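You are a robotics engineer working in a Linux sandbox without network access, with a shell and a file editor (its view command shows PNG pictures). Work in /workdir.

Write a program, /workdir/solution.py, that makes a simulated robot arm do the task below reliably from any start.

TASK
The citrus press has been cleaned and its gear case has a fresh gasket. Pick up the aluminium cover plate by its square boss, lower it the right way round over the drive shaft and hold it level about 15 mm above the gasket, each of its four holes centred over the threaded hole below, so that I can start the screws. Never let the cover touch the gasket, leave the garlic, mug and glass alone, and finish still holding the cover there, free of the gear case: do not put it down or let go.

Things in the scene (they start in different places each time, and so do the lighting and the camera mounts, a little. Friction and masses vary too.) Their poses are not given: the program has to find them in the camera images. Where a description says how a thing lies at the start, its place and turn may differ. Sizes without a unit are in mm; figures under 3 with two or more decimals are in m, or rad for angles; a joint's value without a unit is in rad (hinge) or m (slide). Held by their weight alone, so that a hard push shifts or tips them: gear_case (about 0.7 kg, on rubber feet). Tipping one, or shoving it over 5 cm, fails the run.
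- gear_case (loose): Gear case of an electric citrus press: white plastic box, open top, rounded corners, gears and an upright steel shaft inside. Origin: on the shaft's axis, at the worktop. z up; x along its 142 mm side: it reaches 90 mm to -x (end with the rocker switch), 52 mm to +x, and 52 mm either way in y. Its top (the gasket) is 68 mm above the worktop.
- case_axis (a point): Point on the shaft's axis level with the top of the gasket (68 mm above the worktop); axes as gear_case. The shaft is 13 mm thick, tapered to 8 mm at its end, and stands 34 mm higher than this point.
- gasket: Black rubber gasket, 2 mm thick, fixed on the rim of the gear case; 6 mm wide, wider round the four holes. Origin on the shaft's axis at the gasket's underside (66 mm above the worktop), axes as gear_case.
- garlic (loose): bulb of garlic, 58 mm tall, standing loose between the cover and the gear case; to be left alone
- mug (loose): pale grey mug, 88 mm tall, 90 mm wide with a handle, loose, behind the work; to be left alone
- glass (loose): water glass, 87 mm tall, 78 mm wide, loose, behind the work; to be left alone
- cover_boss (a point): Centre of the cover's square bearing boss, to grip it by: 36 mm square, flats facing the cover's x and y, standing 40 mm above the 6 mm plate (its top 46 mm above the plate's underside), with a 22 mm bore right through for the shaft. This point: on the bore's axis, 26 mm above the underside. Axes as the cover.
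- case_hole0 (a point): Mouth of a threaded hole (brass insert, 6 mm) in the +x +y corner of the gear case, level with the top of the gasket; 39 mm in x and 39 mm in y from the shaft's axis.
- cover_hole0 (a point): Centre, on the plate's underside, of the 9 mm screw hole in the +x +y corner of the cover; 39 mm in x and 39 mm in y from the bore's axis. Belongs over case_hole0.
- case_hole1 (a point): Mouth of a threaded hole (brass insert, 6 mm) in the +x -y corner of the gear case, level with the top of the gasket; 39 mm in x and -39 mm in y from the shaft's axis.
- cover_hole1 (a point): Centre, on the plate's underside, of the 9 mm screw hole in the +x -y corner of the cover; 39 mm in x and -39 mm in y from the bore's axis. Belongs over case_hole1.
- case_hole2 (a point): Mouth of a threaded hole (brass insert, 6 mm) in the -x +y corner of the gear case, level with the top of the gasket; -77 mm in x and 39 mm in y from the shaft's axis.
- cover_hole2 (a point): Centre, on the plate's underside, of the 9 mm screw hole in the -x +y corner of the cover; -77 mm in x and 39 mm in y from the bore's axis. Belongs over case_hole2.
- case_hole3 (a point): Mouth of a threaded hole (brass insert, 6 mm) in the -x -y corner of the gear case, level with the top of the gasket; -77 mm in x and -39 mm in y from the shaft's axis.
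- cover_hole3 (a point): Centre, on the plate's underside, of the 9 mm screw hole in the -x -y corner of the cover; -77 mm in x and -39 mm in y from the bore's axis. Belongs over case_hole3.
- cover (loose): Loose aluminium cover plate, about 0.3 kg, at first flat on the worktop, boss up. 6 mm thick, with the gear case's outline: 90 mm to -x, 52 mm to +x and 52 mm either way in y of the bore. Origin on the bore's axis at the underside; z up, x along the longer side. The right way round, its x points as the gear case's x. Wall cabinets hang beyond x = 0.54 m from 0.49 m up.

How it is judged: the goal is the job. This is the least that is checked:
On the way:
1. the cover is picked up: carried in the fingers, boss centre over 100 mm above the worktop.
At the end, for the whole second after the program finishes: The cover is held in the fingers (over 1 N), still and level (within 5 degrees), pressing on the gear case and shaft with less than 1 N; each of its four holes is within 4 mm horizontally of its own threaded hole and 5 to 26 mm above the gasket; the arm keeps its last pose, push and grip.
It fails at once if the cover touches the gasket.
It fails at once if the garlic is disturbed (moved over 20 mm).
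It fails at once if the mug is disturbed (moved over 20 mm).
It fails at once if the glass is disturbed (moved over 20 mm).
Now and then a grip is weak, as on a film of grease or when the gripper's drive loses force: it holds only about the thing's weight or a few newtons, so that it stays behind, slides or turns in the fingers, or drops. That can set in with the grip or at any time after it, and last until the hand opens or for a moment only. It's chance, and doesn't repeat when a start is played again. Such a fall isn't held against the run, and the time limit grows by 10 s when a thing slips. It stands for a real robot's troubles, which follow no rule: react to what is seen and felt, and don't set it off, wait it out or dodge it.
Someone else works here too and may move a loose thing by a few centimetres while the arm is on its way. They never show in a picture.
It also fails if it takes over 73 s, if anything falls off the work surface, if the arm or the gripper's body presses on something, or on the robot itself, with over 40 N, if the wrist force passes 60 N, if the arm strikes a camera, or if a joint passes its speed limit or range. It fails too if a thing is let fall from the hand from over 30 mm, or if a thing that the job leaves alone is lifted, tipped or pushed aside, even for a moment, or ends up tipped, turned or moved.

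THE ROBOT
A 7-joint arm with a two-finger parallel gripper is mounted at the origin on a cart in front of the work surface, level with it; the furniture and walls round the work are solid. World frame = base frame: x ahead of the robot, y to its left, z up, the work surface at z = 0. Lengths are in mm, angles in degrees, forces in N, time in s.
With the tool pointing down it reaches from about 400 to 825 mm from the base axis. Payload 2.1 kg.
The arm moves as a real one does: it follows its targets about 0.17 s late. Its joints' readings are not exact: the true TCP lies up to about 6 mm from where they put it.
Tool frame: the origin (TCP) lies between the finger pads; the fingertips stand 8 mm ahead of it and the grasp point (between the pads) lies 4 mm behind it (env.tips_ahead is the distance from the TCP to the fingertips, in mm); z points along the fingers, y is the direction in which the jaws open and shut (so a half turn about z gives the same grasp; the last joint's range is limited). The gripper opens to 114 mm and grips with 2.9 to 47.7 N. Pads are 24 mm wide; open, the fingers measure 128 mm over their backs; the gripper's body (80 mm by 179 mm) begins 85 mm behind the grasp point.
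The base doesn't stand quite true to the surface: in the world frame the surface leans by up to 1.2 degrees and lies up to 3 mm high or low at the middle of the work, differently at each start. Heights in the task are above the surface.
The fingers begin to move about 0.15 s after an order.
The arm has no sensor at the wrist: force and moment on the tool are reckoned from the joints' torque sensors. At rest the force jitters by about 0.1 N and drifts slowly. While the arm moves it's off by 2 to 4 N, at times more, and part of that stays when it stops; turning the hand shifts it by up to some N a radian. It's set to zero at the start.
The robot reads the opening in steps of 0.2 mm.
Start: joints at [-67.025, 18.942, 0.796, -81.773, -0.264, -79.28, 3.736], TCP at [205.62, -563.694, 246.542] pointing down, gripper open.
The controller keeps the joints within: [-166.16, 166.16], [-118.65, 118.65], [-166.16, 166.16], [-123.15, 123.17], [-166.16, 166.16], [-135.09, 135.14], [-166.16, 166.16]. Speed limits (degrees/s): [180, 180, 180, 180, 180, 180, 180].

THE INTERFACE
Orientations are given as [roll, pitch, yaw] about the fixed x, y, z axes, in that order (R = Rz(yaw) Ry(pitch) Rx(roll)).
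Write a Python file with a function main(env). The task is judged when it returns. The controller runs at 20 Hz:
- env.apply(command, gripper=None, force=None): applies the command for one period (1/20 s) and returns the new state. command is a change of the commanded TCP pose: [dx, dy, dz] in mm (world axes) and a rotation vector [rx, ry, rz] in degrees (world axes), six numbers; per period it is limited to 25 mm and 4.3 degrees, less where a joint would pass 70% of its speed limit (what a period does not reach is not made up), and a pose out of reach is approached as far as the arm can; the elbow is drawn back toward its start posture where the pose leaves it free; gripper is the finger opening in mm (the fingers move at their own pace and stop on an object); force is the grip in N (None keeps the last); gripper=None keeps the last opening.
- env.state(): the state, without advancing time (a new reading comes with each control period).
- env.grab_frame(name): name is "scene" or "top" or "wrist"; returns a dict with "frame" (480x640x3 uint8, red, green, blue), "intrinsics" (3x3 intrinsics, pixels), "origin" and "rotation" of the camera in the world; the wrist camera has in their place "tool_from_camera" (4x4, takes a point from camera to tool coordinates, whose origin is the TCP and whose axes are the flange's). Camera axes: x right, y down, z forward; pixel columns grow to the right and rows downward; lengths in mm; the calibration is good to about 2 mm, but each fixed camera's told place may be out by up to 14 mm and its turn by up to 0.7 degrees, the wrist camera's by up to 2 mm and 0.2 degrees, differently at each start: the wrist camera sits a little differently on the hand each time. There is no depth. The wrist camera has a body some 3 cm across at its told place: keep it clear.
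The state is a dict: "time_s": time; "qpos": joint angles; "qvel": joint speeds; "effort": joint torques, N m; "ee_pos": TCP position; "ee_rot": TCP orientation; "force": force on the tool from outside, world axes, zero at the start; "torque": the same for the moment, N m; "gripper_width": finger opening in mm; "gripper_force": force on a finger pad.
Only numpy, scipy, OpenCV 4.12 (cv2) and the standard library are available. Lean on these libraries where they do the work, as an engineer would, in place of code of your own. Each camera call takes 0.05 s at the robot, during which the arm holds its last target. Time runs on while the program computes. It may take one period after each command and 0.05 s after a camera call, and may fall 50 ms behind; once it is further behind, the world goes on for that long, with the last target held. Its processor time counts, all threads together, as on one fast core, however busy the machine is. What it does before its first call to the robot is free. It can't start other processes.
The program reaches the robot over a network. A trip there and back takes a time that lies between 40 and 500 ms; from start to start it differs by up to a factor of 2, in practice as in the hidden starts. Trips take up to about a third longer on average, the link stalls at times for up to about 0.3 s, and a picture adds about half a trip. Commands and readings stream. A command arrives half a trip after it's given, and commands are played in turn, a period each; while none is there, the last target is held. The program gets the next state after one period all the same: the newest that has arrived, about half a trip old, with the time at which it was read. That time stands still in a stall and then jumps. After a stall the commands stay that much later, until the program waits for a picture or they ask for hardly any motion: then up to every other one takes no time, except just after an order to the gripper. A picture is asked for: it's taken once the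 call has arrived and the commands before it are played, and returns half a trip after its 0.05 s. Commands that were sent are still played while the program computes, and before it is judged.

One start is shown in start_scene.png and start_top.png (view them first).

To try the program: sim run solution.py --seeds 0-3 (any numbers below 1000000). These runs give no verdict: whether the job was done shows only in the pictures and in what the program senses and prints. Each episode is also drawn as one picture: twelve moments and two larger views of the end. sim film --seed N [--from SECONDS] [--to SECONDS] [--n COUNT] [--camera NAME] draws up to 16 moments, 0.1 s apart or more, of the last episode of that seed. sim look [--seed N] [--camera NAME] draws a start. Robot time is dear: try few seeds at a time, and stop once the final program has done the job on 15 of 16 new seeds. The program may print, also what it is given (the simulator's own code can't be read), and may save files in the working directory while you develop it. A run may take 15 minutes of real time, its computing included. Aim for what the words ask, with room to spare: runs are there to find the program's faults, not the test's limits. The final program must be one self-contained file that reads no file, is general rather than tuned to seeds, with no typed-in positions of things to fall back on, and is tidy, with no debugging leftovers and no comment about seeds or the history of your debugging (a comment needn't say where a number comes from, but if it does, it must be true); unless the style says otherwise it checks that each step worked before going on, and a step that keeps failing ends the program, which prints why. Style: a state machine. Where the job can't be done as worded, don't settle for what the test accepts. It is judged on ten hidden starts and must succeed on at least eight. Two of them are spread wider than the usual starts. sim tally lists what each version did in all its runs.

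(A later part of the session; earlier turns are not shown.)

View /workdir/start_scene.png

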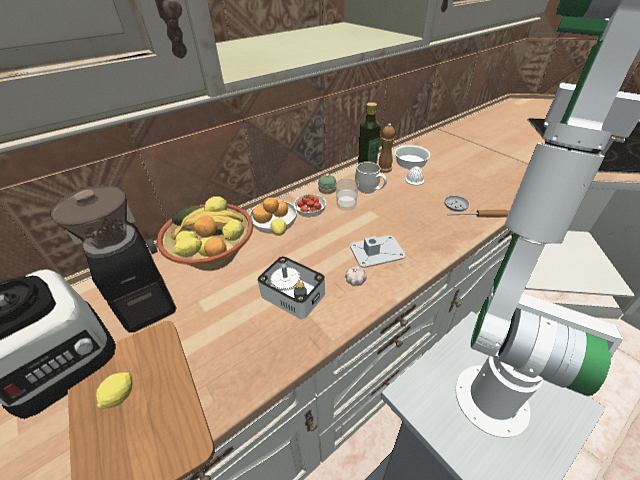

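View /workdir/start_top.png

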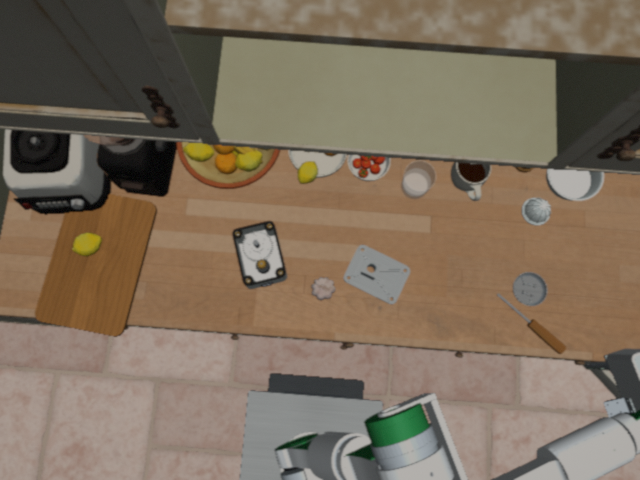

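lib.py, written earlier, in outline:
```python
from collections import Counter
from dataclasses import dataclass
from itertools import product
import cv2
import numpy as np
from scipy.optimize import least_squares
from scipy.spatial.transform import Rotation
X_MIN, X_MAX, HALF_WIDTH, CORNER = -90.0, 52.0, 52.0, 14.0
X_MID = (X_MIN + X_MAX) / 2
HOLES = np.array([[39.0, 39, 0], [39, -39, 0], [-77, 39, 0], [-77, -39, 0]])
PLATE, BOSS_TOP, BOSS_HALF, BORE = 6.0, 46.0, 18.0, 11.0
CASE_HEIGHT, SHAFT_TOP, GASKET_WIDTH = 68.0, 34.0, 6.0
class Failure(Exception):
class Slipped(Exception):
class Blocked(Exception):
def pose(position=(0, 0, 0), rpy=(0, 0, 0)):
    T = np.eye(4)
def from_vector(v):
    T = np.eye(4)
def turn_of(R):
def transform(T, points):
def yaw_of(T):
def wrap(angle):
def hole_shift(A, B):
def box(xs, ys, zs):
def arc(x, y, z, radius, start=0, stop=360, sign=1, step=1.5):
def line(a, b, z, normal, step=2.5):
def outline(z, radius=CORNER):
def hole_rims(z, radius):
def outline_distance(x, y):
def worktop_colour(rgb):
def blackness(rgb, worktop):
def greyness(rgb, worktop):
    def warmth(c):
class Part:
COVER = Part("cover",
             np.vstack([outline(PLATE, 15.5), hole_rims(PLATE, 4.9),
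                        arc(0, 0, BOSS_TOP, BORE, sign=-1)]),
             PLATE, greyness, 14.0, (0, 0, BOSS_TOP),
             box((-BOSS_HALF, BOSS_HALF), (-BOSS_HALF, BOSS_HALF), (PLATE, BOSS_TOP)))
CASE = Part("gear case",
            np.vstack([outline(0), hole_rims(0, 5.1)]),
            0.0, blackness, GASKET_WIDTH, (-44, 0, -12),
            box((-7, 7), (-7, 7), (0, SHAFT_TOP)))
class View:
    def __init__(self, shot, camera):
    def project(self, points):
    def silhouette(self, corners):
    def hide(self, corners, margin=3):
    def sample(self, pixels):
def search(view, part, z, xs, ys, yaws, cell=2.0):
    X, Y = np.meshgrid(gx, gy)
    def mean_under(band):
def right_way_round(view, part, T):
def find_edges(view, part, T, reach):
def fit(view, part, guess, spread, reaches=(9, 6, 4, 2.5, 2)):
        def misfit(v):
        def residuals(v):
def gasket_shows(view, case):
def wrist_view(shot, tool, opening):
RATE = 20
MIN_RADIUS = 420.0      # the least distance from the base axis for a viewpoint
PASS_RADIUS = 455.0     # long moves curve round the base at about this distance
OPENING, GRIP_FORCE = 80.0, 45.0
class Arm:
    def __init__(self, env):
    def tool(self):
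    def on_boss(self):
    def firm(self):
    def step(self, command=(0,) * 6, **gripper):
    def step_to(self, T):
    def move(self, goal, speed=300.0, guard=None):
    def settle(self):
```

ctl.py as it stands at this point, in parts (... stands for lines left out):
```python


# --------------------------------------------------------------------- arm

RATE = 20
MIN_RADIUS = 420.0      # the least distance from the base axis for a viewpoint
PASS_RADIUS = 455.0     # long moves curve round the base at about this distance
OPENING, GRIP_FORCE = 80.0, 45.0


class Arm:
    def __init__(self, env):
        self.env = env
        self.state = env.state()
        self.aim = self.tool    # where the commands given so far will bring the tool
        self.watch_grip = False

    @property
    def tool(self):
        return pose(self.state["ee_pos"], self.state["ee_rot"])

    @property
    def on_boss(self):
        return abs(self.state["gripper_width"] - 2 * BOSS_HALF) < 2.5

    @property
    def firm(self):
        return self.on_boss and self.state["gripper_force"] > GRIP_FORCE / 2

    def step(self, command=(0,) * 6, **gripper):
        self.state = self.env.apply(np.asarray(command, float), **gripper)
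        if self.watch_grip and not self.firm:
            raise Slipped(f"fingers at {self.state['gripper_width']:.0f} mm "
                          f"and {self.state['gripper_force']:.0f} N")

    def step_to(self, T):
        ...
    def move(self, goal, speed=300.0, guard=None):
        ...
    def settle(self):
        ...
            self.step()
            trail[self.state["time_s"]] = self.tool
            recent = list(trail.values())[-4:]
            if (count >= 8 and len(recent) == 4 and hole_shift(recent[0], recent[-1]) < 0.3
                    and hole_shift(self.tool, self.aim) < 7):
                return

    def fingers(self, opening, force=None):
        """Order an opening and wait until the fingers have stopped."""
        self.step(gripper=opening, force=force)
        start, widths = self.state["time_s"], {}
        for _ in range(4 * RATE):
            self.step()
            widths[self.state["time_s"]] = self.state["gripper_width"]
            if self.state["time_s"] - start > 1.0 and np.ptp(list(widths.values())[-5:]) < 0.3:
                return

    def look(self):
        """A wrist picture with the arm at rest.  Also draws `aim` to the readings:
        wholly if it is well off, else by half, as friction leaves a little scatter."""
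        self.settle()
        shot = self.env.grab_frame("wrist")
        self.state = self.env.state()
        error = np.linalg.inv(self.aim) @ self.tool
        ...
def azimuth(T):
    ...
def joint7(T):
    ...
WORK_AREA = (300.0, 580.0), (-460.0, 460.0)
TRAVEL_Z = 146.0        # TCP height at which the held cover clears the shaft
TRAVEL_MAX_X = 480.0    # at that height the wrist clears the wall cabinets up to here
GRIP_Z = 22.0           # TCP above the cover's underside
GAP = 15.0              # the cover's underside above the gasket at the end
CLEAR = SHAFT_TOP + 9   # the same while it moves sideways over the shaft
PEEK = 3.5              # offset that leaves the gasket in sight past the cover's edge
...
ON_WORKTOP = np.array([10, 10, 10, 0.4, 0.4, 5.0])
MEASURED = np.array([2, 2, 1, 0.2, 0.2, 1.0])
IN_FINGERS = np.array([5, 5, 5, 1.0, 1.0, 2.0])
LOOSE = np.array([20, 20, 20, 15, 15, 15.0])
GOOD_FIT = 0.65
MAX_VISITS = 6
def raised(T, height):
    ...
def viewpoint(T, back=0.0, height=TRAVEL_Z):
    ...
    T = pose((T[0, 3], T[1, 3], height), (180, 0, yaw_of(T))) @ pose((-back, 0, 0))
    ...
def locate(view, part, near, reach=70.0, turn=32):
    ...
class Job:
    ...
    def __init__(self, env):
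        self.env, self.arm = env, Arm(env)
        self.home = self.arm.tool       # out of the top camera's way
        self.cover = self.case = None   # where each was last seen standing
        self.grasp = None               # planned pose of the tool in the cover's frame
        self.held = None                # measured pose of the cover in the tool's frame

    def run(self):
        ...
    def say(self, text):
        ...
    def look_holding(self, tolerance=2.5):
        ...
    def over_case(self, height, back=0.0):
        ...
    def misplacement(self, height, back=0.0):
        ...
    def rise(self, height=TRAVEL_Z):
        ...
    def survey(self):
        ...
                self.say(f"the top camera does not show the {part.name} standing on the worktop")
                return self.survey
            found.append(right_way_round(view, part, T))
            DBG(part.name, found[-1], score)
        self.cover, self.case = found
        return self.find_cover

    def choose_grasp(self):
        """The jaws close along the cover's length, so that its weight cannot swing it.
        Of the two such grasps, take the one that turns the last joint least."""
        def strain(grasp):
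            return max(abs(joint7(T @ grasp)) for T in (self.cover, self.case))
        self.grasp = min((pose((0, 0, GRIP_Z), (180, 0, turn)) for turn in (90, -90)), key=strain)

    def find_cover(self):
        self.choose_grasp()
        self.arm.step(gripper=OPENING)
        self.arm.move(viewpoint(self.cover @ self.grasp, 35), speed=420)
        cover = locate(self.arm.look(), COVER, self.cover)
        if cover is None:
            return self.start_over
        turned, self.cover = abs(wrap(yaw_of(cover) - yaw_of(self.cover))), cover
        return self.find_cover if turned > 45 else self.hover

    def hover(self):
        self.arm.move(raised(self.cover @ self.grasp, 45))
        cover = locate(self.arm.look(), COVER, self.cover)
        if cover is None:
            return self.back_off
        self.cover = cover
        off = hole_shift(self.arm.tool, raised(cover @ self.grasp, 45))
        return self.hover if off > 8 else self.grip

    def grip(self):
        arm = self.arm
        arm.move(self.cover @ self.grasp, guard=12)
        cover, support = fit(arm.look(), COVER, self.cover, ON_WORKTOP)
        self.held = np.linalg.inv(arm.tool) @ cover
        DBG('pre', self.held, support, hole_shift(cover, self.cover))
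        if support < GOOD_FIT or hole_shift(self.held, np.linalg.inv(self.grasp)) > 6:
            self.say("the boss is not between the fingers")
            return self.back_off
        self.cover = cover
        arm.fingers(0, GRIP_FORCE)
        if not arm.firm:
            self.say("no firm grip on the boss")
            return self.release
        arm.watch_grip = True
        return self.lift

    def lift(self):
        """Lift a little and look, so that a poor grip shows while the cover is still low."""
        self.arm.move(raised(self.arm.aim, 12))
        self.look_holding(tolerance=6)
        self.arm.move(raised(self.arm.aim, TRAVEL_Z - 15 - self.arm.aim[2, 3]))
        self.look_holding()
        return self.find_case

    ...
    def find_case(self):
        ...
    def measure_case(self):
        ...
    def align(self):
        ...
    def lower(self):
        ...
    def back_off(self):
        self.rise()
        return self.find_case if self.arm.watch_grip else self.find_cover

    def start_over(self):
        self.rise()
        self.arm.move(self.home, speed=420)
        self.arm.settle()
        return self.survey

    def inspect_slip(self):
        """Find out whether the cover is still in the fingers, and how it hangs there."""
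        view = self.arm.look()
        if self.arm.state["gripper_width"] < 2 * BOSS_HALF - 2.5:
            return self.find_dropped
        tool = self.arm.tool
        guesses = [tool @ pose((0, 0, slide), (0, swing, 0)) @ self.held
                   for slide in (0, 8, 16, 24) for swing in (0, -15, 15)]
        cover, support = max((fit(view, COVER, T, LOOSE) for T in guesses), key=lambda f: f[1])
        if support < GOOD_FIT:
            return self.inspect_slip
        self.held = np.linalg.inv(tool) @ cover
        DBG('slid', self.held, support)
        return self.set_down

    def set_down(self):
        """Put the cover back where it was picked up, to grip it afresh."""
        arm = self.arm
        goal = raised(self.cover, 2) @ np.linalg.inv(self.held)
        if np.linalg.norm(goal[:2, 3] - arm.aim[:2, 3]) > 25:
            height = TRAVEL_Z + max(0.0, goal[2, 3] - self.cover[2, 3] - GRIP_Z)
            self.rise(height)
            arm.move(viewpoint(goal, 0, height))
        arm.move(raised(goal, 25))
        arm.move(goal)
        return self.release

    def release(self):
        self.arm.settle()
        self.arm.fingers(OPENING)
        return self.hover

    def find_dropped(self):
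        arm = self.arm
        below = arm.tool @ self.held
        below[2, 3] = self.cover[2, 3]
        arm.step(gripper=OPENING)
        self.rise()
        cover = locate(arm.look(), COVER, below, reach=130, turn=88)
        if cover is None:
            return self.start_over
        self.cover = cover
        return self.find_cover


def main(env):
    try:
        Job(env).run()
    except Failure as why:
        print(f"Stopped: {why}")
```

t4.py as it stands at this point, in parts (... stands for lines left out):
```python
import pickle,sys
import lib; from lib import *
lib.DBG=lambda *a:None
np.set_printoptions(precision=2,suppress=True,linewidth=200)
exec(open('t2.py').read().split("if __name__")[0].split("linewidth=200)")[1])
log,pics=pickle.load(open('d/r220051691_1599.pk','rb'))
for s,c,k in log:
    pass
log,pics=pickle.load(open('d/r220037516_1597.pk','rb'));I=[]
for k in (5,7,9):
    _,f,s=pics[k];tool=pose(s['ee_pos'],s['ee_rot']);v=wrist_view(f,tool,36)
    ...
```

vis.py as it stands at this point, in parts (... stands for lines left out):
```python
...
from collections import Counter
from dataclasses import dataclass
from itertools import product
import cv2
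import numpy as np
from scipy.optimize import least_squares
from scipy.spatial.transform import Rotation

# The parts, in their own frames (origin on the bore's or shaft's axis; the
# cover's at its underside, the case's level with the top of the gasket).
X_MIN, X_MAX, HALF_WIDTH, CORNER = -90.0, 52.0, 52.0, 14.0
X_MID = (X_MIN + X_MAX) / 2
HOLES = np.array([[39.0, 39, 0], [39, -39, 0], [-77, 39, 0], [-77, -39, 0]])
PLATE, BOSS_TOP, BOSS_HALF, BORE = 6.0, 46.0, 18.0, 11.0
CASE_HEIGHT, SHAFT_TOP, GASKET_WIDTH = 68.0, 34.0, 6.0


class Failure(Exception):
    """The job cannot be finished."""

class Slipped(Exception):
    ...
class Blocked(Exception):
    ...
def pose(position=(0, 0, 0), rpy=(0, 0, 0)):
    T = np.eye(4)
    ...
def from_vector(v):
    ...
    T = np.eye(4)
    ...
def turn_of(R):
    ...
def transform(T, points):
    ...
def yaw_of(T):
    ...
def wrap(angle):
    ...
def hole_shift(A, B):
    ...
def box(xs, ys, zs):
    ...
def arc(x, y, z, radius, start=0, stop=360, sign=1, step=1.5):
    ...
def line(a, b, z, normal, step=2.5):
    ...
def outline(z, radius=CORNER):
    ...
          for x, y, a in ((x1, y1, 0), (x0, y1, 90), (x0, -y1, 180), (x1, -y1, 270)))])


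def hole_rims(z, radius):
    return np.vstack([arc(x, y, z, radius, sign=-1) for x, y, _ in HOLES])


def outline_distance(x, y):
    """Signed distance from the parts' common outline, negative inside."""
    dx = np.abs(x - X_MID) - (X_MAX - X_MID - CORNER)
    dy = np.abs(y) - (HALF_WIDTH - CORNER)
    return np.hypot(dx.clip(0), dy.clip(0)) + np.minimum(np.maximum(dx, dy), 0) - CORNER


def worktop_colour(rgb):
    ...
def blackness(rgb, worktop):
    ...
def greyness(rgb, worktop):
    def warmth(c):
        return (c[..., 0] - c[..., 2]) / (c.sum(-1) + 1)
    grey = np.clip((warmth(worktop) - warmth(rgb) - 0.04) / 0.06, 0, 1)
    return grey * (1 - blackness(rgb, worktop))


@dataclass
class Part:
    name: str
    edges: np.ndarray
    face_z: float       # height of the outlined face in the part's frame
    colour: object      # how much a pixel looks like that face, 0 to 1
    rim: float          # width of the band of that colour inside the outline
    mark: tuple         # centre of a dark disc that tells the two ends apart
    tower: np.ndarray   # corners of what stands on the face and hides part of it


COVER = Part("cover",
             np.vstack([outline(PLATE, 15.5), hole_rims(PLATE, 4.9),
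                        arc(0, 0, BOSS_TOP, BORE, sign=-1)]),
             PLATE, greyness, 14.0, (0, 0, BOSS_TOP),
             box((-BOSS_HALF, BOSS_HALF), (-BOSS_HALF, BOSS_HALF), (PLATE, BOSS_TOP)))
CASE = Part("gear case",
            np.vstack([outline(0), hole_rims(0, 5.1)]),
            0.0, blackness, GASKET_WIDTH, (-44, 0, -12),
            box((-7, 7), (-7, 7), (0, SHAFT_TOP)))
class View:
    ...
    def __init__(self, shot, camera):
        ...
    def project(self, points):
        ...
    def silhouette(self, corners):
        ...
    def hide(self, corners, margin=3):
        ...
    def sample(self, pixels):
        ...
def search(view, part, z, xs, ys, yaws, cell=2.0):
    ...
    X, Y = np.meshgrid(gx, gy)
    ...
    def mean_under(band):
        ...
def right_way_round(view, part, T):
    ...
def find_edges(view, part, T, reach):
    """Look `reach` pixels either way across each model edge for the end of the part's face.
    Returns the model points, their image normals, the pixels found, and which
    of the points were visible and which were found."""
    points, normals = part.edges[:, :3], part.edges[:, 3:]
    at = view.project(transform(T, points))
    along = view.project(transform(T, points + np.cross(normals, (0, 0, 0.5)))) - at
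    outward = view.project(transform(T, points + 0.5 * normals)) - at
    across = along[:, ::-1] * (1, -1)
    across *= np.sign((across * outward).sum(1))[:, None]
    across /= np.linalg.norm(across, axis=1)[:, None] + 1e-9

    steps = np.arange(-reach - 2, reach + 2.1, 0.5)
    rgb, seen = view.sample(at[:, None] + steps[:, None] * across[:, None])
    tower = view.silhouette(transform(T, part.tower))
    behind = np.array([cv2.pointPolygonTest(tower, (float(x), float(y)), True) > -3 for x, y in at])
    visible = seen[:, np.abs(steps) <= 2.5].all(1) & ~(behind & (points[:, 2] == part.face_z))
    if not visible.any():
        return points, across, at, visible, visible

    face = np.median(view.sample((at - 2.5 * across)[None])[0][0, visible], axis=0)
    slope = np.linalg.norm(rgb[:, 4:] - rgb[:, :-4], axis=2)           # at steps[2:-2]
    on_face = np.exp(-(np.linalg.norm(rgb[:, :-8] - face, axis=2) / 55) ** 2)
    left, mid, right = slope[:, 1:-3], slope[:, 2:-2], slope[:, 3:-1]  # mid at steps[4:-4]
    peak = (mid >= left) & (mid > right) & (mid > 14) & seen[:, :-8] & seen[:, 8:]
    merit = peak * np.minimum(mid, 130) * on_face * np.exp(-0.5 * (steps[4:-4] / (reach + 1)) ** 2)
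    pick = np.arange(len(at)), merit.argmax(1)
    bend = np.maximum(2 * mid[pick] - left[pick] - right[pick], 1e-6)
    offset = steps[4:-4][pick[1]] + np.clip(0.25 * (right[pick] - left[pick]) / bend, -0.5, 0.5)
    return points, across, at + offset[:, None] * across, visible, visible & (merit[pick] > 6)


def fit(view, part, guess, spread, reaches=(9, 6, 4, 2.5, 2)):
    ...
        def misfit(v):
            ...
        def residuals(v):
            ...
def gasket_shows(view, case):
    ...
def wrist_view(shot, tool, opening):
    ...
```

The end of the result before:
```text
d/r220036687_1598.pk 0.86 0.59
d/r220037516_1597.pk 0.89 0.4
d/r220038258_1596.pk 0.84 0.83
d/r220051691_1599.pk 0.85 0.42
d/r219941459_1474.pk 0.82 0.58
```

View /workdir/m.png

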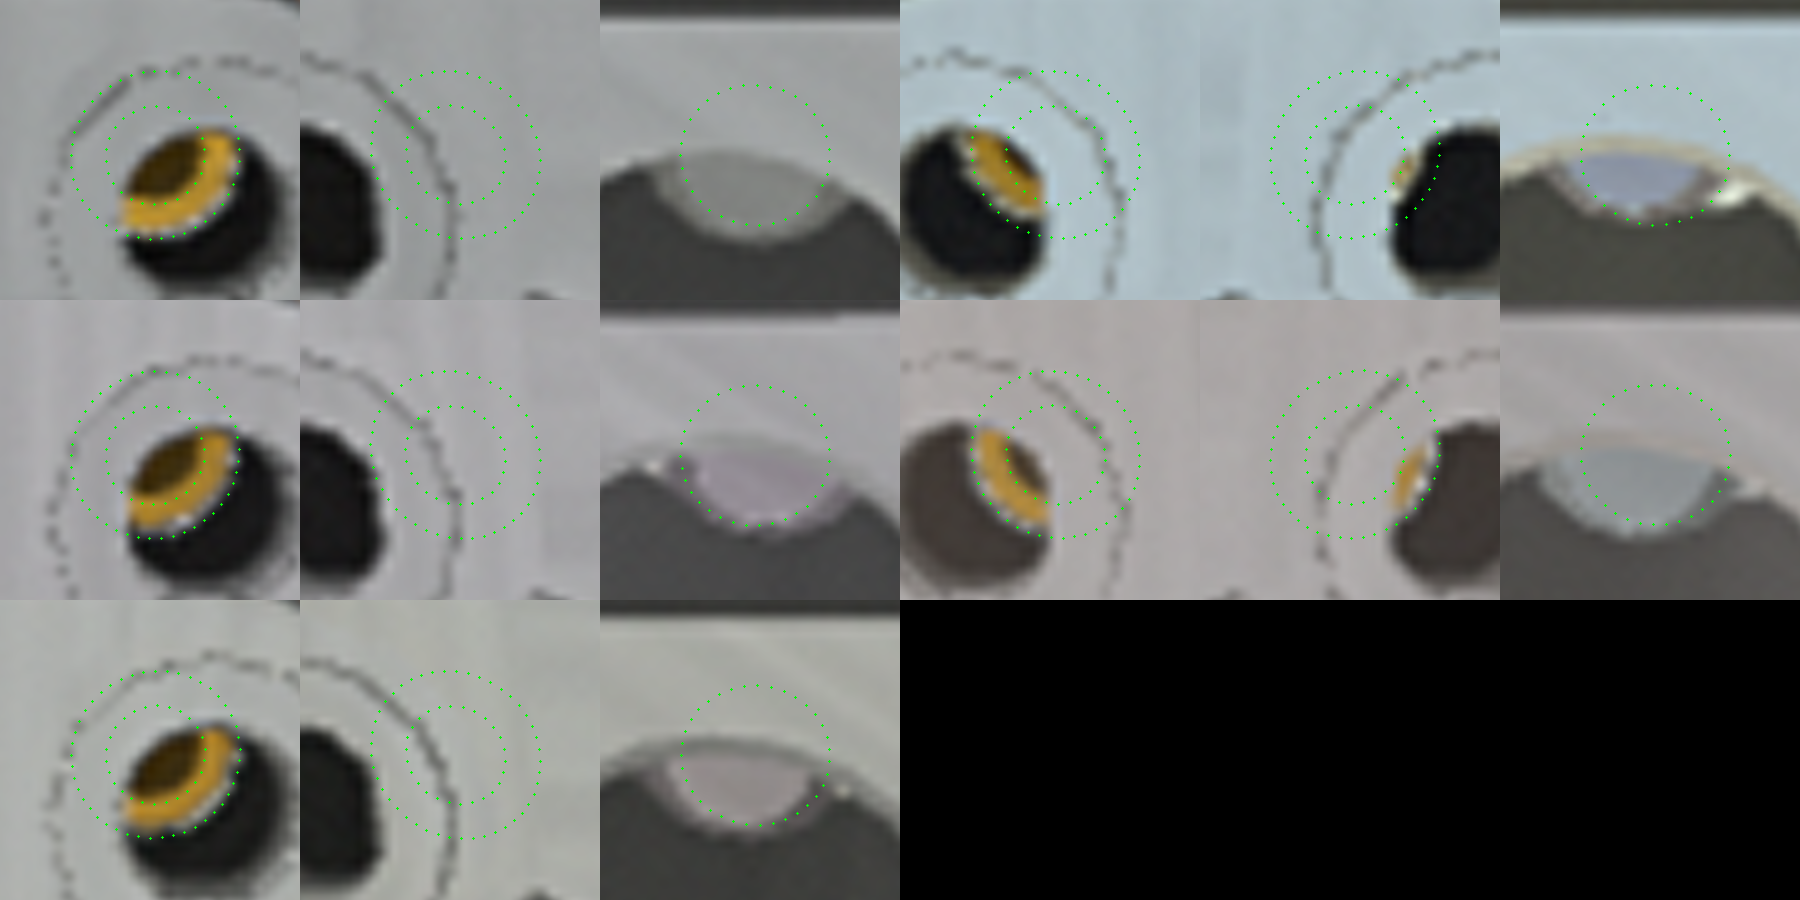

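```bash
cd /workdir; python3 - <<'E'
s=open('ctl.py').read()
def rep(a,b):
    global s
    assert s.count(a)==1,a
    s=s.replace(a,b)
def between(a,b,new):
    global s
    i=s.index(a);j=s.index(b,i);s=s[:i]+new+s[j:]
rep("> GRIP_FORCE / 2","> 0.75 * GRIP_FORCE")
between("    def fingers","    def look",'''    def fingers(self, opening, force=None):
        """Order an opening and wait until the fingers have moved and stopped again."""
        before, widths = self.state["gripper_width"], {}
        self.step(gripper=opening, force=force)
        for _ in range(3 * RATE):
            self.step()
            widths[self.state["time_s"]] = self.state["gripper_width"]
            recent = list(widths.values())[-6:]
            if abs(recent[0] - before) > 2 and np.ptp(recent) < 0.3:
                return

''')
between("    def rise","    # Picking",'''    def straight_up(self, z):
        if self.arm.aim[2, 3] < z - 2:
            self.arm.move(raised(self.arm.aim, z - self.arm.aim[2, 3]))

    def rise(self, height=TRAVEL_Z):
        """Straight up until clear of everything, then to a level pose at `height`."""
        self.straight_up(height - 10)
        self.arm.move(viewpoint(self.arm.aim, 0, height))

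    def near_case(self, T):
        return np.linalg.norm(T[:2, 3] - self.case[:2, 3]) < 40

''')
between("    def choose_grasp","    def find_cover",'''    def choose_grasp(self):
        """The best grasp that the last joint can reach at both ends of the carry.
        Best is with the jaws closing along the cover's length, so that its weight
        cannot swing it, and with the camera leading on the way to the case."""
        def strain(grasp):
            return max(JOINT7_RANGE, *(abs(joint7(T @ grasp)) for T in (self.cover, self.case)))
        leading = 90 if self.case[1, 3] > self.cover[1, 3] else -90
        self.grasp = min((pose((0, 0, GRIP_Z), (180, 0, turn)) for turn in (leading, -leading, 0)),
                         key=strain)

''')
rep("OPENING, GRIP_FORCE =","JOINT7_RANGE = 145.0    # how far the last joint may be turned with room to spare\nOPENING, GRIP_FORCE =")
rep("        self.arm.move(raised(self.arm.aim, TRAVEL_Z - 15 - self.arm.aim[2, 3]))\n","        self.straight_up(TRAVEL_Z - 10)\n")
rep("        self.cover = cover\n        arm.fingers(0","        self.cover = cover\n        if not self.near_case(cover):\n            self.rest = cover\n        arm.fingers(0")
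rep("        self.grasp = None ","        self.rest = None                # a clear place for the cover: where it was picked up\n        self.grasp = None ")
between("    def inspect_slip","def main",'''    def inspect_slip(self):
        """Find out whether the cover is still in the fingers, and how it hangs there."""
        arm = self.arm
        if self.near_case(arm.tool):
            self.straight_up(self.over_case(CLEAR)[2, 3])
        view = arm.look()
        if arm.state["gripper_width"] < 2 * BOSS_HALF - 2.5:
            return self.find_dropped
        guesses = [arm.tool @ pose((0, 0, slide), (0, swing, 0)) @ self.held
                   for slide in (0, 8, 16, 24) for swing in (0, -15, 15)]
        cover, support = max((fit(view, COVER, T, LOOSE) for T in guesses), key=lambda f: f[1])
        if support < GOOD_FIT:
            return self.inspect_slip
        self.held = np.linalg.inv(arm.tool) @ cover
        DBG('slid', self.held, support)
        return self.set_down

    def set_down(self):
        """Put the cover back where it was picked up, to grip it afresh."""
        arm = self.arm
        goal = raised(self.rest, 2) @ np.linalg.inv(self.held)
        arm.watch_grip = arm.firm
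        if np.linalg.norm(goal[:2, 3] - arm.aim[:2, 3]) > 25:
            hang = transform(self.held, outline(0)[:, :3])[:, 2].max()
            height = TRAVEL_Z + max(0.0, hang - GRIP_Z)
            self.rise(height)
            arm.move(viewpoint(goal, 0, height))
        arm.move(raised(goal, 20))
        self.look_holding()
        arm.move(goal)
        self.cover = self.rest
        return self.release

    def release(self):
        self.arm.watch_grip = False
        self.arm.settle()
        self.arm.fingers(OPENING)
        return self.hover

    def find_dropped(self):
        """Look for the cover under the hand, on the worktop or on the gear case."""
        arm = self.arm
        below = arm.tool @ self.held
        arm.step(gripper=OPENING)
        self.rise()
        view = arm.look()
        for z in (self.rest[2, 3], self.case[2, 3]):
            below[2, 3] = z
            cover = locate(view, COVER, below, reach=130, turn=88)
            if cover is not None:
                if self.near_case(cover):
                    self.say("the cover has fallen on the gasket, which should be checked")
                self.cover = cover
                return self.find_cover
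        return self.start_over


''')
open('ctl.py','w').write(s)
E
cat > inj.py <<'E'


# ---- fault injection (development only)
_say = Job.say
_inj = dict(n=None, done=False)
def say(self, text):
    _say(self, text)
    if text == AT and not _inj['done'] and _inj['n'] is None: _inj['n'] = 0
Job.say = say
_apply = Rec.apply
def apply(s, c, **k):
    if _inj['n'] is not None and not _inj['done']:
        _inj['n'] += 1
        if _inj['n'] == TICKS: k = dict(FAULT); print('INJECT', k)
        if _inj['n'] == TICKS + LEN: k = dict(AFTER); _inj['done'] = True
    return _apply(s, c, **k)
Rec.apply = apply
E
mk(){ cat vis.py ctl.py rec.py > $1; echo "$2" >> $1; cat inj.py >> $1; }
mk fa.py "AT,TICKS,LEN,FAULT,AFTER='find_case',28,3,dict(gripper=42),dict(gripper=0)"
mk fb.py "AT,TICKS,LEN,FAULT,AFTER='measure_case',8,3,dict(force=2.9),dict()"
mk fc.py "AT,TICKS,LEN,FAULT,AFTER='lift',2,10,dict(gripper=40),dict(gripper=0)"
sed -i 's/for turn in (leading, -leading, 0)/for turn in (0,)/' fc.py
sim run fa.py --seeds 10 > oa.txt; sim run fb.py --seeds 11 > ob.txt;  sim run fc.py --seeds 12 > oc.txt; cat oa.txt ob.txt oc.txt
```

```text
seed 10: ran (48.2 s, 0.82 s of it while the program computed)
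  peaks (forces smoothed over 0.04 s; joint_speed as a share of its limit): {'wrist_N': 3.95, 'joint_speed': 0.21}
  printed:
      0.0 s  survey
             cover [497.17 245.37   0.     0.     0.    54.  ] [0.79]
             gear case [ 456.07 -309.87   68.      0.      0.    -18.  ] [0.76]
      0.0 s  find_cover
             cover [498.1  240.1    3.33   0.76  -0.06  54.96] [0.89 0.95]
      6.0 s  hover
             cover [498.43 239.76   3.35   0.63  -0.18  54.83] [0.96 0.88]
      8.9 s  grip
             pre [  -0.27   -0.44   22.16 -179.55   -0.15  -90.06] [0.87 0.65]
     12.7 s  lift
             held [  -0.23   -2.     21.55 -179.94    1.03  -89.85] [0.9 2.2]
             held [  -0.23   -2.03   21.57 -179.99    1.04  -89.86] [0.9  0.08]
     16.9 s  find_case
    INJECT {'gripper': 42}
     18.7 s  slip: fingers at 36 mm and 0 N
     18.7 s  inspect_slip
     20.5 s  find_dropped
             cover [486.78 173.21   2.02   1.03  -0.06  46.83] [0.94 1.  ]
     21.9 s  find_cover
             cover [485.53 172.74   3.     0.82   0.05  46.92] [0.95 0.95]
     24.5 s  hover
             cover [485.7  172.88   2.99   0.3   -0.16  46.87] [0.97 0.87]
     26.8 s  grip
             pre [   0.11   -0.01   22.05 -179.55    0.04  -90.02] [0.84 0.4 ]
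     30.0 s  lift
             held [   0.33   -1.98   21.48 -179.56    0.93  -89.84] [0.89 2.41]
             held [   0.34   -2.01   21.46 -179.74    0.96  -89.88] [0.89 0.16]
     34.1 s  find_case
             held [   0.48   -2.41   22.21 -178.69   -0.29  -89.92] [0.91 2.34]
             gear case [ 458.02 -321.61   67.45    0.1     0.37  -20.84] [0.92 1.  ]
     38.9 s  measure_case
             held [   0.8    -2.4    21.94 -178.48   -0.13  -89.73] [0.9 0.7]
             case [ 458.62 -321.74   67.4     0.11    0.38  -20.86] [1.   0.63]
     41.8 s  align
             held [   0.67   -2.4    22.05 -178.53   -0.17  -89.81] [0.82 0.26]
             rel [ 0.21  3.62 42.82 -0.05  0.01  0.08] []
             gasket [ 458.62 -321.74   67.4     0.11    0.38  -20.86] [56.    1.    0.21]
     44.4 s  lower
             held [   0.5    -2.37   22.21 -178.5    -0.25  -89.86] [0.93 0.3 ]
             rel [-0.21  0.22 14.46  0.04  0.13  0.06] []
     46.7 s  done: the cover is held 15 mm above the gasket, each hole measured within 0.7 mm of its place
    saved d/r220260345_1777.pk
seed 10 drawn, picture: /workdir/pics/film_13_10.png
1 run
seed 11: ran (56.75 s, 1.08 s of it while the program computed)
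  peaks (forces smoothed over 0.04 s; joint_speed as a share of its limit): {'wrist_N': 3.1, 'joint_speed': 0.27}
  printed:
      0.0 s  survey
             cover [443.12 187.29   0.     0.     0.   -42.  ] [0.82]
             gear case [ 403.45 -283.5    68.      0.      0.    -30.  ] [0.7]
      0.0 s  find_cover
             cover [461.5  182.8   -4.72  -0.39  -0.47 -40.61] [0.9  0.94]
      5.6 s  hover
             cover [461.6  183.22  -4.66  -0.65  -0.37 -40.63] [0.95 0.89]
      8.1 s  grip
             pre [  0.56   0.12  21.84 179.77   0.09  89.99] [0.89 0.54]
     11.5 s  lift
             held [  0.14  -0.51  22.12 179.72   0.01  90.  ] [0.89 0.84]
             held [  0.17  -0.5   22.08 179.71   0.01  89.98] [0.87 0.07]
     15.7 s  find_case
             held [  0.55  -0.39  21.97 179.56   0.41  89.88] [0.86 0.68]
             gear case [ 417.94 -288.43   65.88   -0.1    -0.18  -27.87] [0.86 1.  ]
     21.4 s  measure_case
    INJECT {'force': 2.9}
     22.1 s  slip: fingers at 36 mm and 3 N
     22.1 s  inspect_slip
             slid [  0.47  -0.25  26.24 179.11   0.76  89.71] [0.88]
     23.9 s  set_down
             held [  0.08  -0.27  26.44 179.27   0.47  89.93] [0.89 0.76]
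     31.6 s  release
     34.1 s  hover
             cover [461.61 183.13  -4.5   -0.67  -0.38 -40.95] [0.94 0.91]
     35.9 s  grip
             pre [  0.6   -0.67  22.04 179.79   0.05  89.95] [0.89 0.57]
     39.2 s  lift
             held [  0.37  -0.5   21.99 179.87  -0.02  89.97] [0.88 0.34]
             held [  0.41  -0.5   21.96 179.82  -0.01  89.98] [0.86 0.08]
     43.4 s  find_case
             held [  0.75  -0.43  21.88 179.68   0.38  89.97] [0.91 0.61]
             gear case [ 418.07 -288.28   65.72   -0.14   -0.05  -27.8 ] [0.94 1.  ]
     49.1 s  measure_case
             held [  0.92  -0.47  21.65 179.66   0.42  89.75] [0.86 0.44]
             case [ 417.33 -288.72   65.68   -0.15   -0.04  -27.92] [1.   0.98]
     51.1 s  align
             held [  0.78  -0.49  21.76 179.71   0.34  89.89] [0.85 0.33]
             rel [-0.04 -3.48 42.85  0.05  0.08 -0.13] []
             gasket [ 417.33 -288.72   65.68   -0.15   -0.04  -27.92] [58.    1.    0.22]
     52.8 s  lower
             held [  0.77  -0.56  21.72 179.73   0.2   89.94] [0.87 0.26]
             rel [-0.09  0.12 14.94  0.02  0.16 -0.03] []
     55.3 s  done: the cover is held 15 mm above the gasket, each hole measured within 0.2 mm of its place
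    saved d/r220369924_1796.pk
seed 11 drawn, picture: /workdir/pics/film_14_11.png
1 run
seed 12: ran (37.68 s, 0.86 s of it while the program computed)
  peaks (forces smoothed over 0.04 s; joint_speed as a share of its limit): {'wrist_N': 3.86, 'joint_speed': 0.17}
  printed:
      0.0 s  survey
             cover [ 467.17 -157.37    0.      0.      0.    -54.  ] [0.84]
             gear case [459.07 191.13  68.     0.     0.   -18.  ] [0.79]
      0.0 s  find_cover
             cover [ 468.04 -169.81    4.09    0.17   -0.49  -52.49] [0.91 1.  ]
      5.6 s  hover
             cover [ 468.53 -169.59    3.81    0.24   -0.43  -52.49] [0.95 0.99]
      8.3 s  grip
             pre [   0.24   -0.15   21.78 -179.91   -0.14   -0.02] [0.96 0.36]
     11.2 s  lift
    INJECT {'gripper': 40}
     11.7 s  slip: fingers at 37 mm and 0 N
     11.7 s  inspect_slip
             slid [  -0.3    -1.45   33.12 -180.     -0.5     0.  ] [0.97]
     12.7 s  set_down
             held [ -0.28  -1.44  33.13 180.    -0.46   0.01] [0.96 0.07]
     15.0 s  release
     16.8 s  hover
             cover [ 468.48 -169.71    3.83    0.29   -0.38  -52.47] [0.96 0.99]
     18.6 s  grip
             pre [  -0.18   -0.11   22.03 -179.96   -0.16   -0.02] [0.96 0.3 ]
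     21.4 s  lift
             held [  0.11  -1.46  21.52 179.98  -0.35   0.07] [0.94 1.7 ]
             held [  0.12  -1.48  21.48 179.99  -0.38   0.06] [0.93 0.09]
     25.3 s  find_case
             held [  0.14  -1.46  21.42 179.96  -0.42  -0.01] [0.88 0.18]
             gear case [462.7  178.9   68.22  -0.06  -0.17 -19.27] [0.94 1.  ]
     29.7 s  measure_case
             held [  0.19  -1.48  21.53 179.96  -0.29   0.02] [0.85 0.29]
             case [462.81 179.51  68.35  -0.05  -0.17 -19.3 ] [1.   0.68]
     32.1 s  align
             held [  0.2   -1.5   21.53 179.96  -0.47   0.05] [0.88 0.26]
             rel [-3.48  0.02 43.    0.    0.19 -0.04] []
             gasket [462.81 179.51  68.35  -0.05  -0.17 -19.3 ] [44.    1.    0.18]
     34.0 s  lower
             held [  0.23  -1.48  21.53 179.97  -0.61   0.04] [0.92 0.21]
             rel [-0.02 -0.09 14.96  0.01  0.15  0.01] []
     36.2 s  done: the cover is held 15 mm above the gasket, each hole measured within 0.2 mm of its place
    saved d/r220439248_1818.pk
seed 12 drawn, picture: /workdir/pics/film_15_12.png
1 run
```

```bash
cd /workdir; cat vis.py ctl.py > lib.py; cat > t4.py <<'E'
import pickle,sys
import lib; from lib import *
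lib.DBG=lambda *a:None
np.set_printoptions(precision=2,suppress=True,linewidth=200)
exec(open('t2.py').read().split("if __name__")[0].split("linewidth=200)")[1])
log,pics=pickle.load(open('d/r220260345_1777.pk','rb'));I=[]
for k in (12,13,16):
    _,f,s=pics[k];tool=pose(s['ee_pos'],s['ee_rot']);v=wrist_view(f,tool,36)
    for h in (pose((0,-2.4,22),(-178.5,0,-90)),pose((0,-2,21.5),(180,1.,-90))):
        cover,q=fit(v,COVER,tool@h,IN_FINGERS);print(k,show(np.linalg.inv(tool)@cover),q,groups(v,COVER,cover))
    I.append(draw(v,COVER,cover,3)[540:1160,570:1440])
I.append(cv2.resize(pics[12][1]['frame'],None,fx=3,fy=3,interpolation=cv2.INTER_CUBIC)[540:1160,570:1440])
cv2.imwrite('m.png',np.vstack([np.hstack(I[i:i+2]) for i in (0,2)])[...,::-1])
E
python3 t4.py
```

View /workdir/m.png

```text
12 [   0.35   -2.02   21.48 -179.56    0.93  -89.86] 0.8828451882845189 [array([ -0.11,   0.27, 109.  ]), array([ 0.01,  0.46, 32.  ]), array([ 0.11,  0.67, 46.  ]), array([-0.24,  0.79, 40.  ])]
12 [   0.34   -2.01   21.46 -179.77    0.95  -89.89] 0.8870292887029289 [array([  0.02,   0.27, 109.  ]), array([ 0.02,  0.46, 32.  ]), array([ 0.21,  0.71, 46.  ]), array([-0.26,  0.77, 40.  ])]
13 [   0.46   -2.42   22.21 -178.69   -0.31  -89.93] 0.9106382978723404 [array([ -0.06,   0.4 , 111.  ]), array([-0.  ,  0.48, 31.  ]), array([ 0.04,  0.43, 44.  ]), array([ 0.06,  0.68, 48.  ])]
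13 [   0.48   -2.41   22.21 -178.73   -0.29  -89.92] 0.9106382978723404 [array([ -0.05,   0.41, 111.  ]), array([-0.01,  0.47, 31.  ]), array([ 0.01,  0.43, 44.  ]), array([ 0.07,  0.69, 48.  ])]
16 [   0.49   -2.38   22.21 -178.49   -0.25  -89.87] 0.9404255319148936 [array([ -0.06,   0.26, 111.  ]), array([ 0.01,  0.53, 31.  ]), array([ 0.54,  0.67, 44.  ]), array([ 0.06,  0.55, 49.  ])]
16 [   0.51   -2.37   22.2  -178.57   -0.24  -89.87] 0.9191489361702128 [array([ -0.07,   0.25, 111.  ]), array([-0.1 ,  0.51, 31.  ]), array([ 0.55,  0.67, 44.  ]), array([ 0.12,  0.62, 49.  ])]
```

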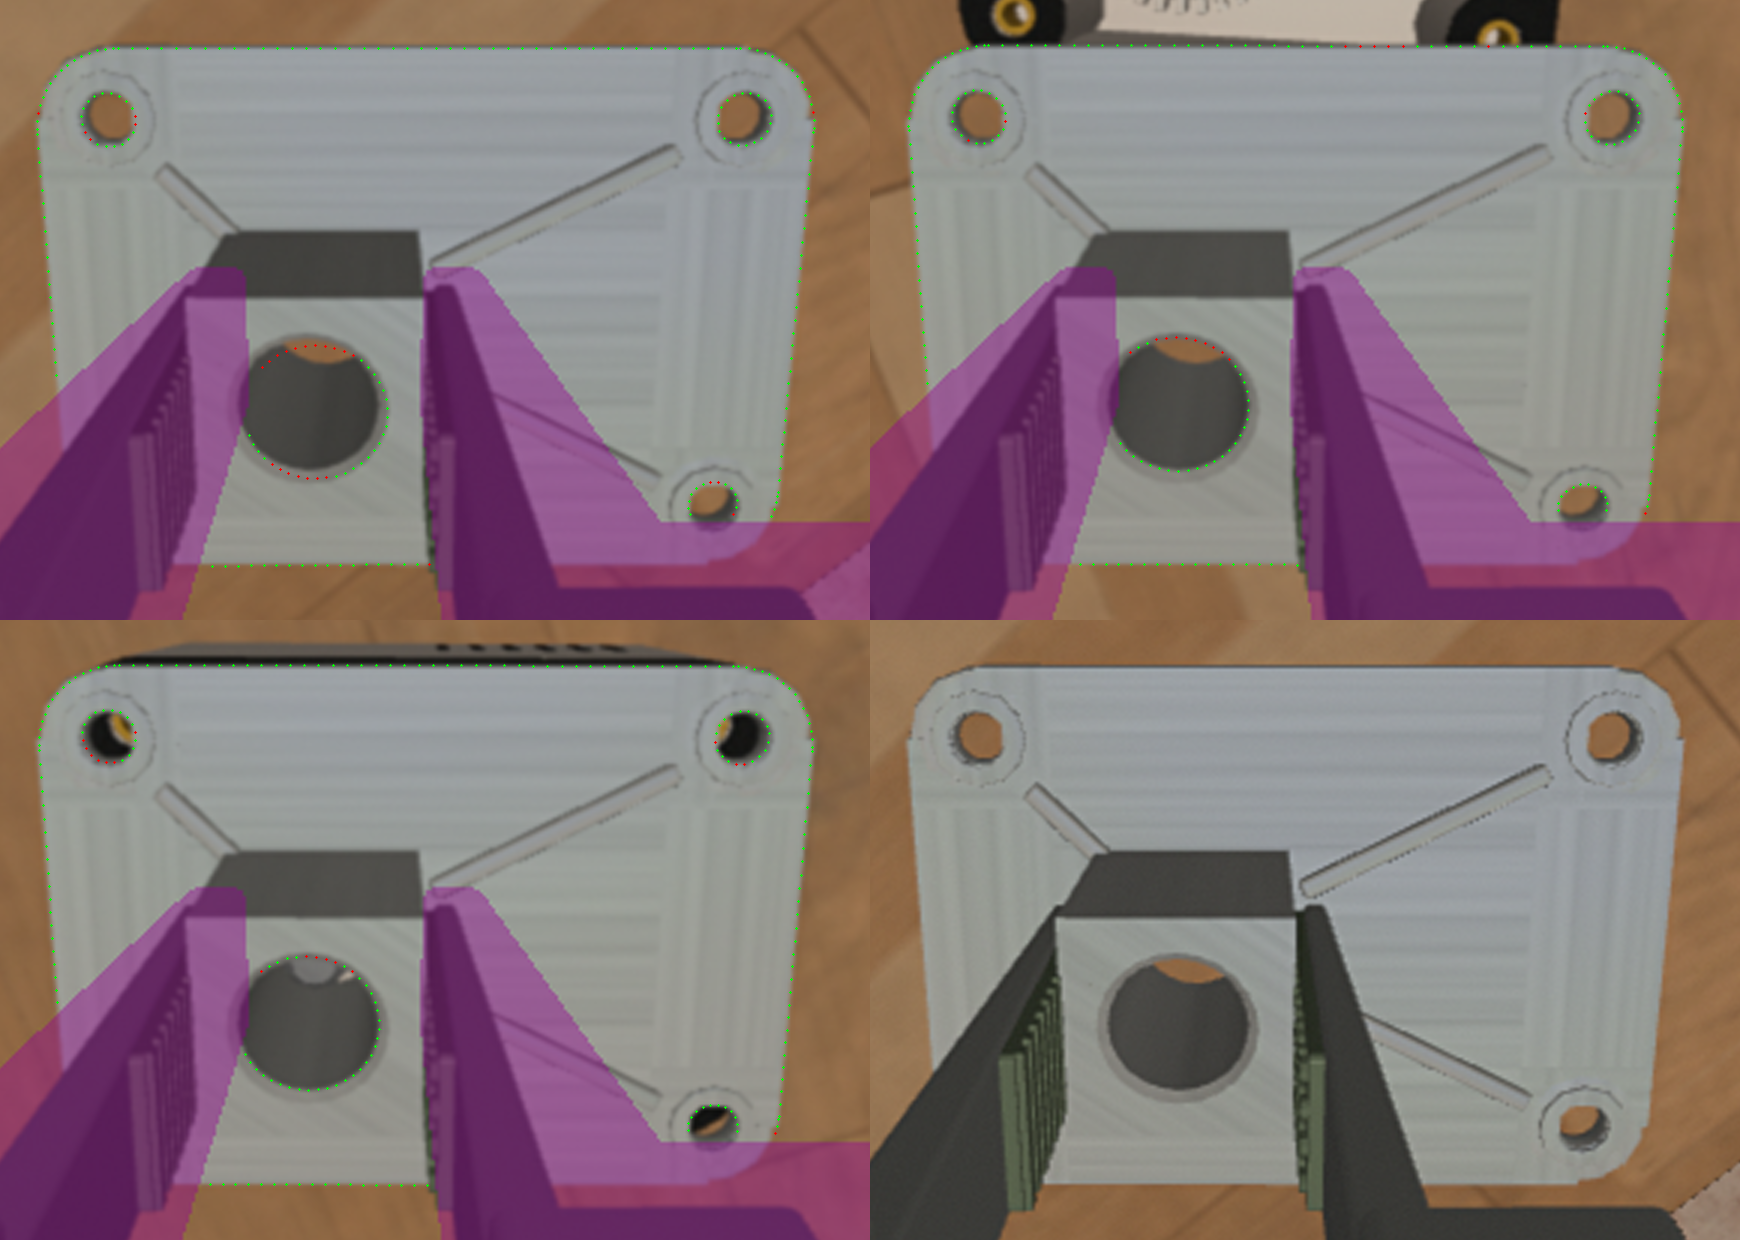

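```bash
cd /workdir; python3 - <<'E'
def rep(a,b):
    global s
    assert s.count(a)==1,a
    s=s.replace(a,b)
s=open('vis.py').read()
rep('''np.vstack([outline(PLATE, 15.5), hole_rims(PLATE, 4.9),
                        arc(0, 0, BOSS_TOP, BORE, sign=-1)]),''','''np.vstack([outline(PLATE, 15.5), hole_rims(PLATE, 4.9), boss_rim()]),''')
rep("PLATE, BOSS_TOP, BOSS_HALF, BORE = 6.0, 46.0, 18.0, 11.0","PLATE, BOSS_TOP, BOSS_HALF = 6.0, 46.0, 18.0")
rep('''def outline_distance''','''def boss_rim():
    flats = np.array([(1, 0), (0, 1), (-1, 0), (0, -1)])
    return np.vstack([line(BOSS_HALF * n - 15 * n[::-1], BOSS_HALF * n + 15 * n[::-1],
                           BOSS_TOP, n, step=1.5) for n in flats])


def outline_distance''')
i=s.index("    tower = view.sil");j=s.index("    if not visible.any")
s=s[:i]+'''    # An edge of the face may lie behind the tower; an edge on top of the tower
    # shows only against a side that is turned to the camera.
    tower = view.silhouette(transform(T, part.tower))
    behind = np.array([cv2.pointPolygonTest(tower, (float(x), float(y)), True) > -3 for x, y in at])
    feet = view.project(transform(T, points * (1, 1, 0) + (0, 0, part.face_z)))
    shows = np.where(points[:, 2] > part.face_z, ((feet - at) * across).sum(1) > 4, ~behind)
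    visible = shows & seen[:, np.abs(steps) <= 2.5].all(1)
'''+s[j:]
open('vis.py','w').write(s)
s=open('ctl.py').read()
rep("        self.watch_grip = False\n\n","        self.least_grip = None  # while set, a weaker grip or a lost boss raises Slipped\n\n")
i=s.index("    @property\n    def on_boss");j=s.index("    def step(")
s=s[:i]+'''    def grips(self, force=0.0):
        """Whether the fingers stand on the boss with at least that force."""
        return (abs(self.state["gripper_width"] - 2 * BOSS_HALF) < 2.5
                and self.state["gripper_force"] >= force)

'''+s[j:]
rep("if self.watch_grip and not self.firm:","if self.least_grip is not None and not self.grips(self.least_grip):")
rep("OPENING, GRIP_FORCE = 80.0, 45.0","OPENING, GRIP_FORCE, FIRM = 80.0, 45.0, 34.0")
rep("                self.arm.watch_grip = False","                self.arm.least_grip = None")
rep("        self.arm.watch_grip = False","        self.arm.least_grip = None")
rep("if not arm.firm:","if not arm.grips(FIRM):")
rep("arm.watch_grip = True","arm.least_grip = FIRM")
rep("arm.watch_grip = arm.firm","arm.least_grip = 0.0")
rep("if self.arm.watch_grip else","if self.arm.grips() else")
rep('if arm.state["gripper_width"] < 2 * BOSS_HALF - 2.5:','if arm.state["gripper_width"] < 2 * BOSS_HALF - 2.5:')
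rep('''        arm.move(raised(goal, 20))
        self.look_holding()
''','''        if arm.aim[2, 3] > goal[2, 3] + 25:
            arm.move(raised(goal, 20))
            self.look_holding()
''')
open('ctl.py','w').write(s)
E
cat vis.py ctl.py > lib.py; python3 t5.py d/r2200*.pk d/r219941459_1474.pk d/r220260345_1777.pk d/r220369924_1796.pk;python3 t4.py
```

View /workdir/m.png

```text
d/r220036687_1598.pk 0.93 1.21
d/r220037516_1597.pk 0.96 0.84
d/r220038258_1596.pk 0.86 1.1
d/r220051691_1599.pk 0.84 0.74
d/r219941459_1474.pk 0.92 0.79
d/r220260345_1777.pk 0.86 0.92
d/r220369924_1796.pk 0.88 2.07
12 [   0.25   -2.42   22.09 -179.41   -0.32  -90.02] 0.9811320754716981 [array([ -0.02,   0.21, 110.  ]), array([ 0.14,  0.46, 31.  ]), array([ 0.  ,  0.52, 44.  ]), array([ 0.07,  0.26, 27.  ])]
12 [   0.28   -2.35   22.01 -179.43   -0.14  -90.  ] 0.9813084112149533 [array([ -0.06,   0.21, 110.  ]), array([ 0.01,  0.45, 31.  ]), array([ 0.04,  0.52, 45.  ]), array([ 0.12,  0.26, 28.  ])]
13 [   0.45   -2.38   21.95 -179.41   -0.17  -89.98] 0.9627906976744186 [array([ -0.01,   0.31, 110.  ]), array([-0.  ,  0.43, 31.  ]), array([-0.  ,  0.44, 45.  ]), array([-0.11,  0.19, 28.  ])]
13 [   0.48   -2.28   21.76 -179.39    0.17  -89.93] 0.9674418604651163 [array([ -0.06,   0.32, 109.  ]), array([ 0.01,  0.43, 31.  ]), array([ 0.01,  0.45, 46.  ]), array([-0.09,  0.19, 28.  ])]
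16 [   0.49   -2.36   21.9  -179.43   -0.11  -89.97] 0.9441860465116279 [array([  0.07,   0.12, 110.  ]), array([-0.07,  0.42, 31.  ]), array([ 0.37,  0.71, 44.  ]), array([-0.08,  0.27, 28.  ])]
16 [   0.52   -2.3    21.8  -179.45    0.1   -89.95] 0.9302325581395349 [array([  0.03,   0.1 , 110.  ]), array([-0.12,  0.42, 31.  ]), array([ 0.45,  0.7 , 44.  ]), array([-0.04,  0.27, 28.  ])]
```

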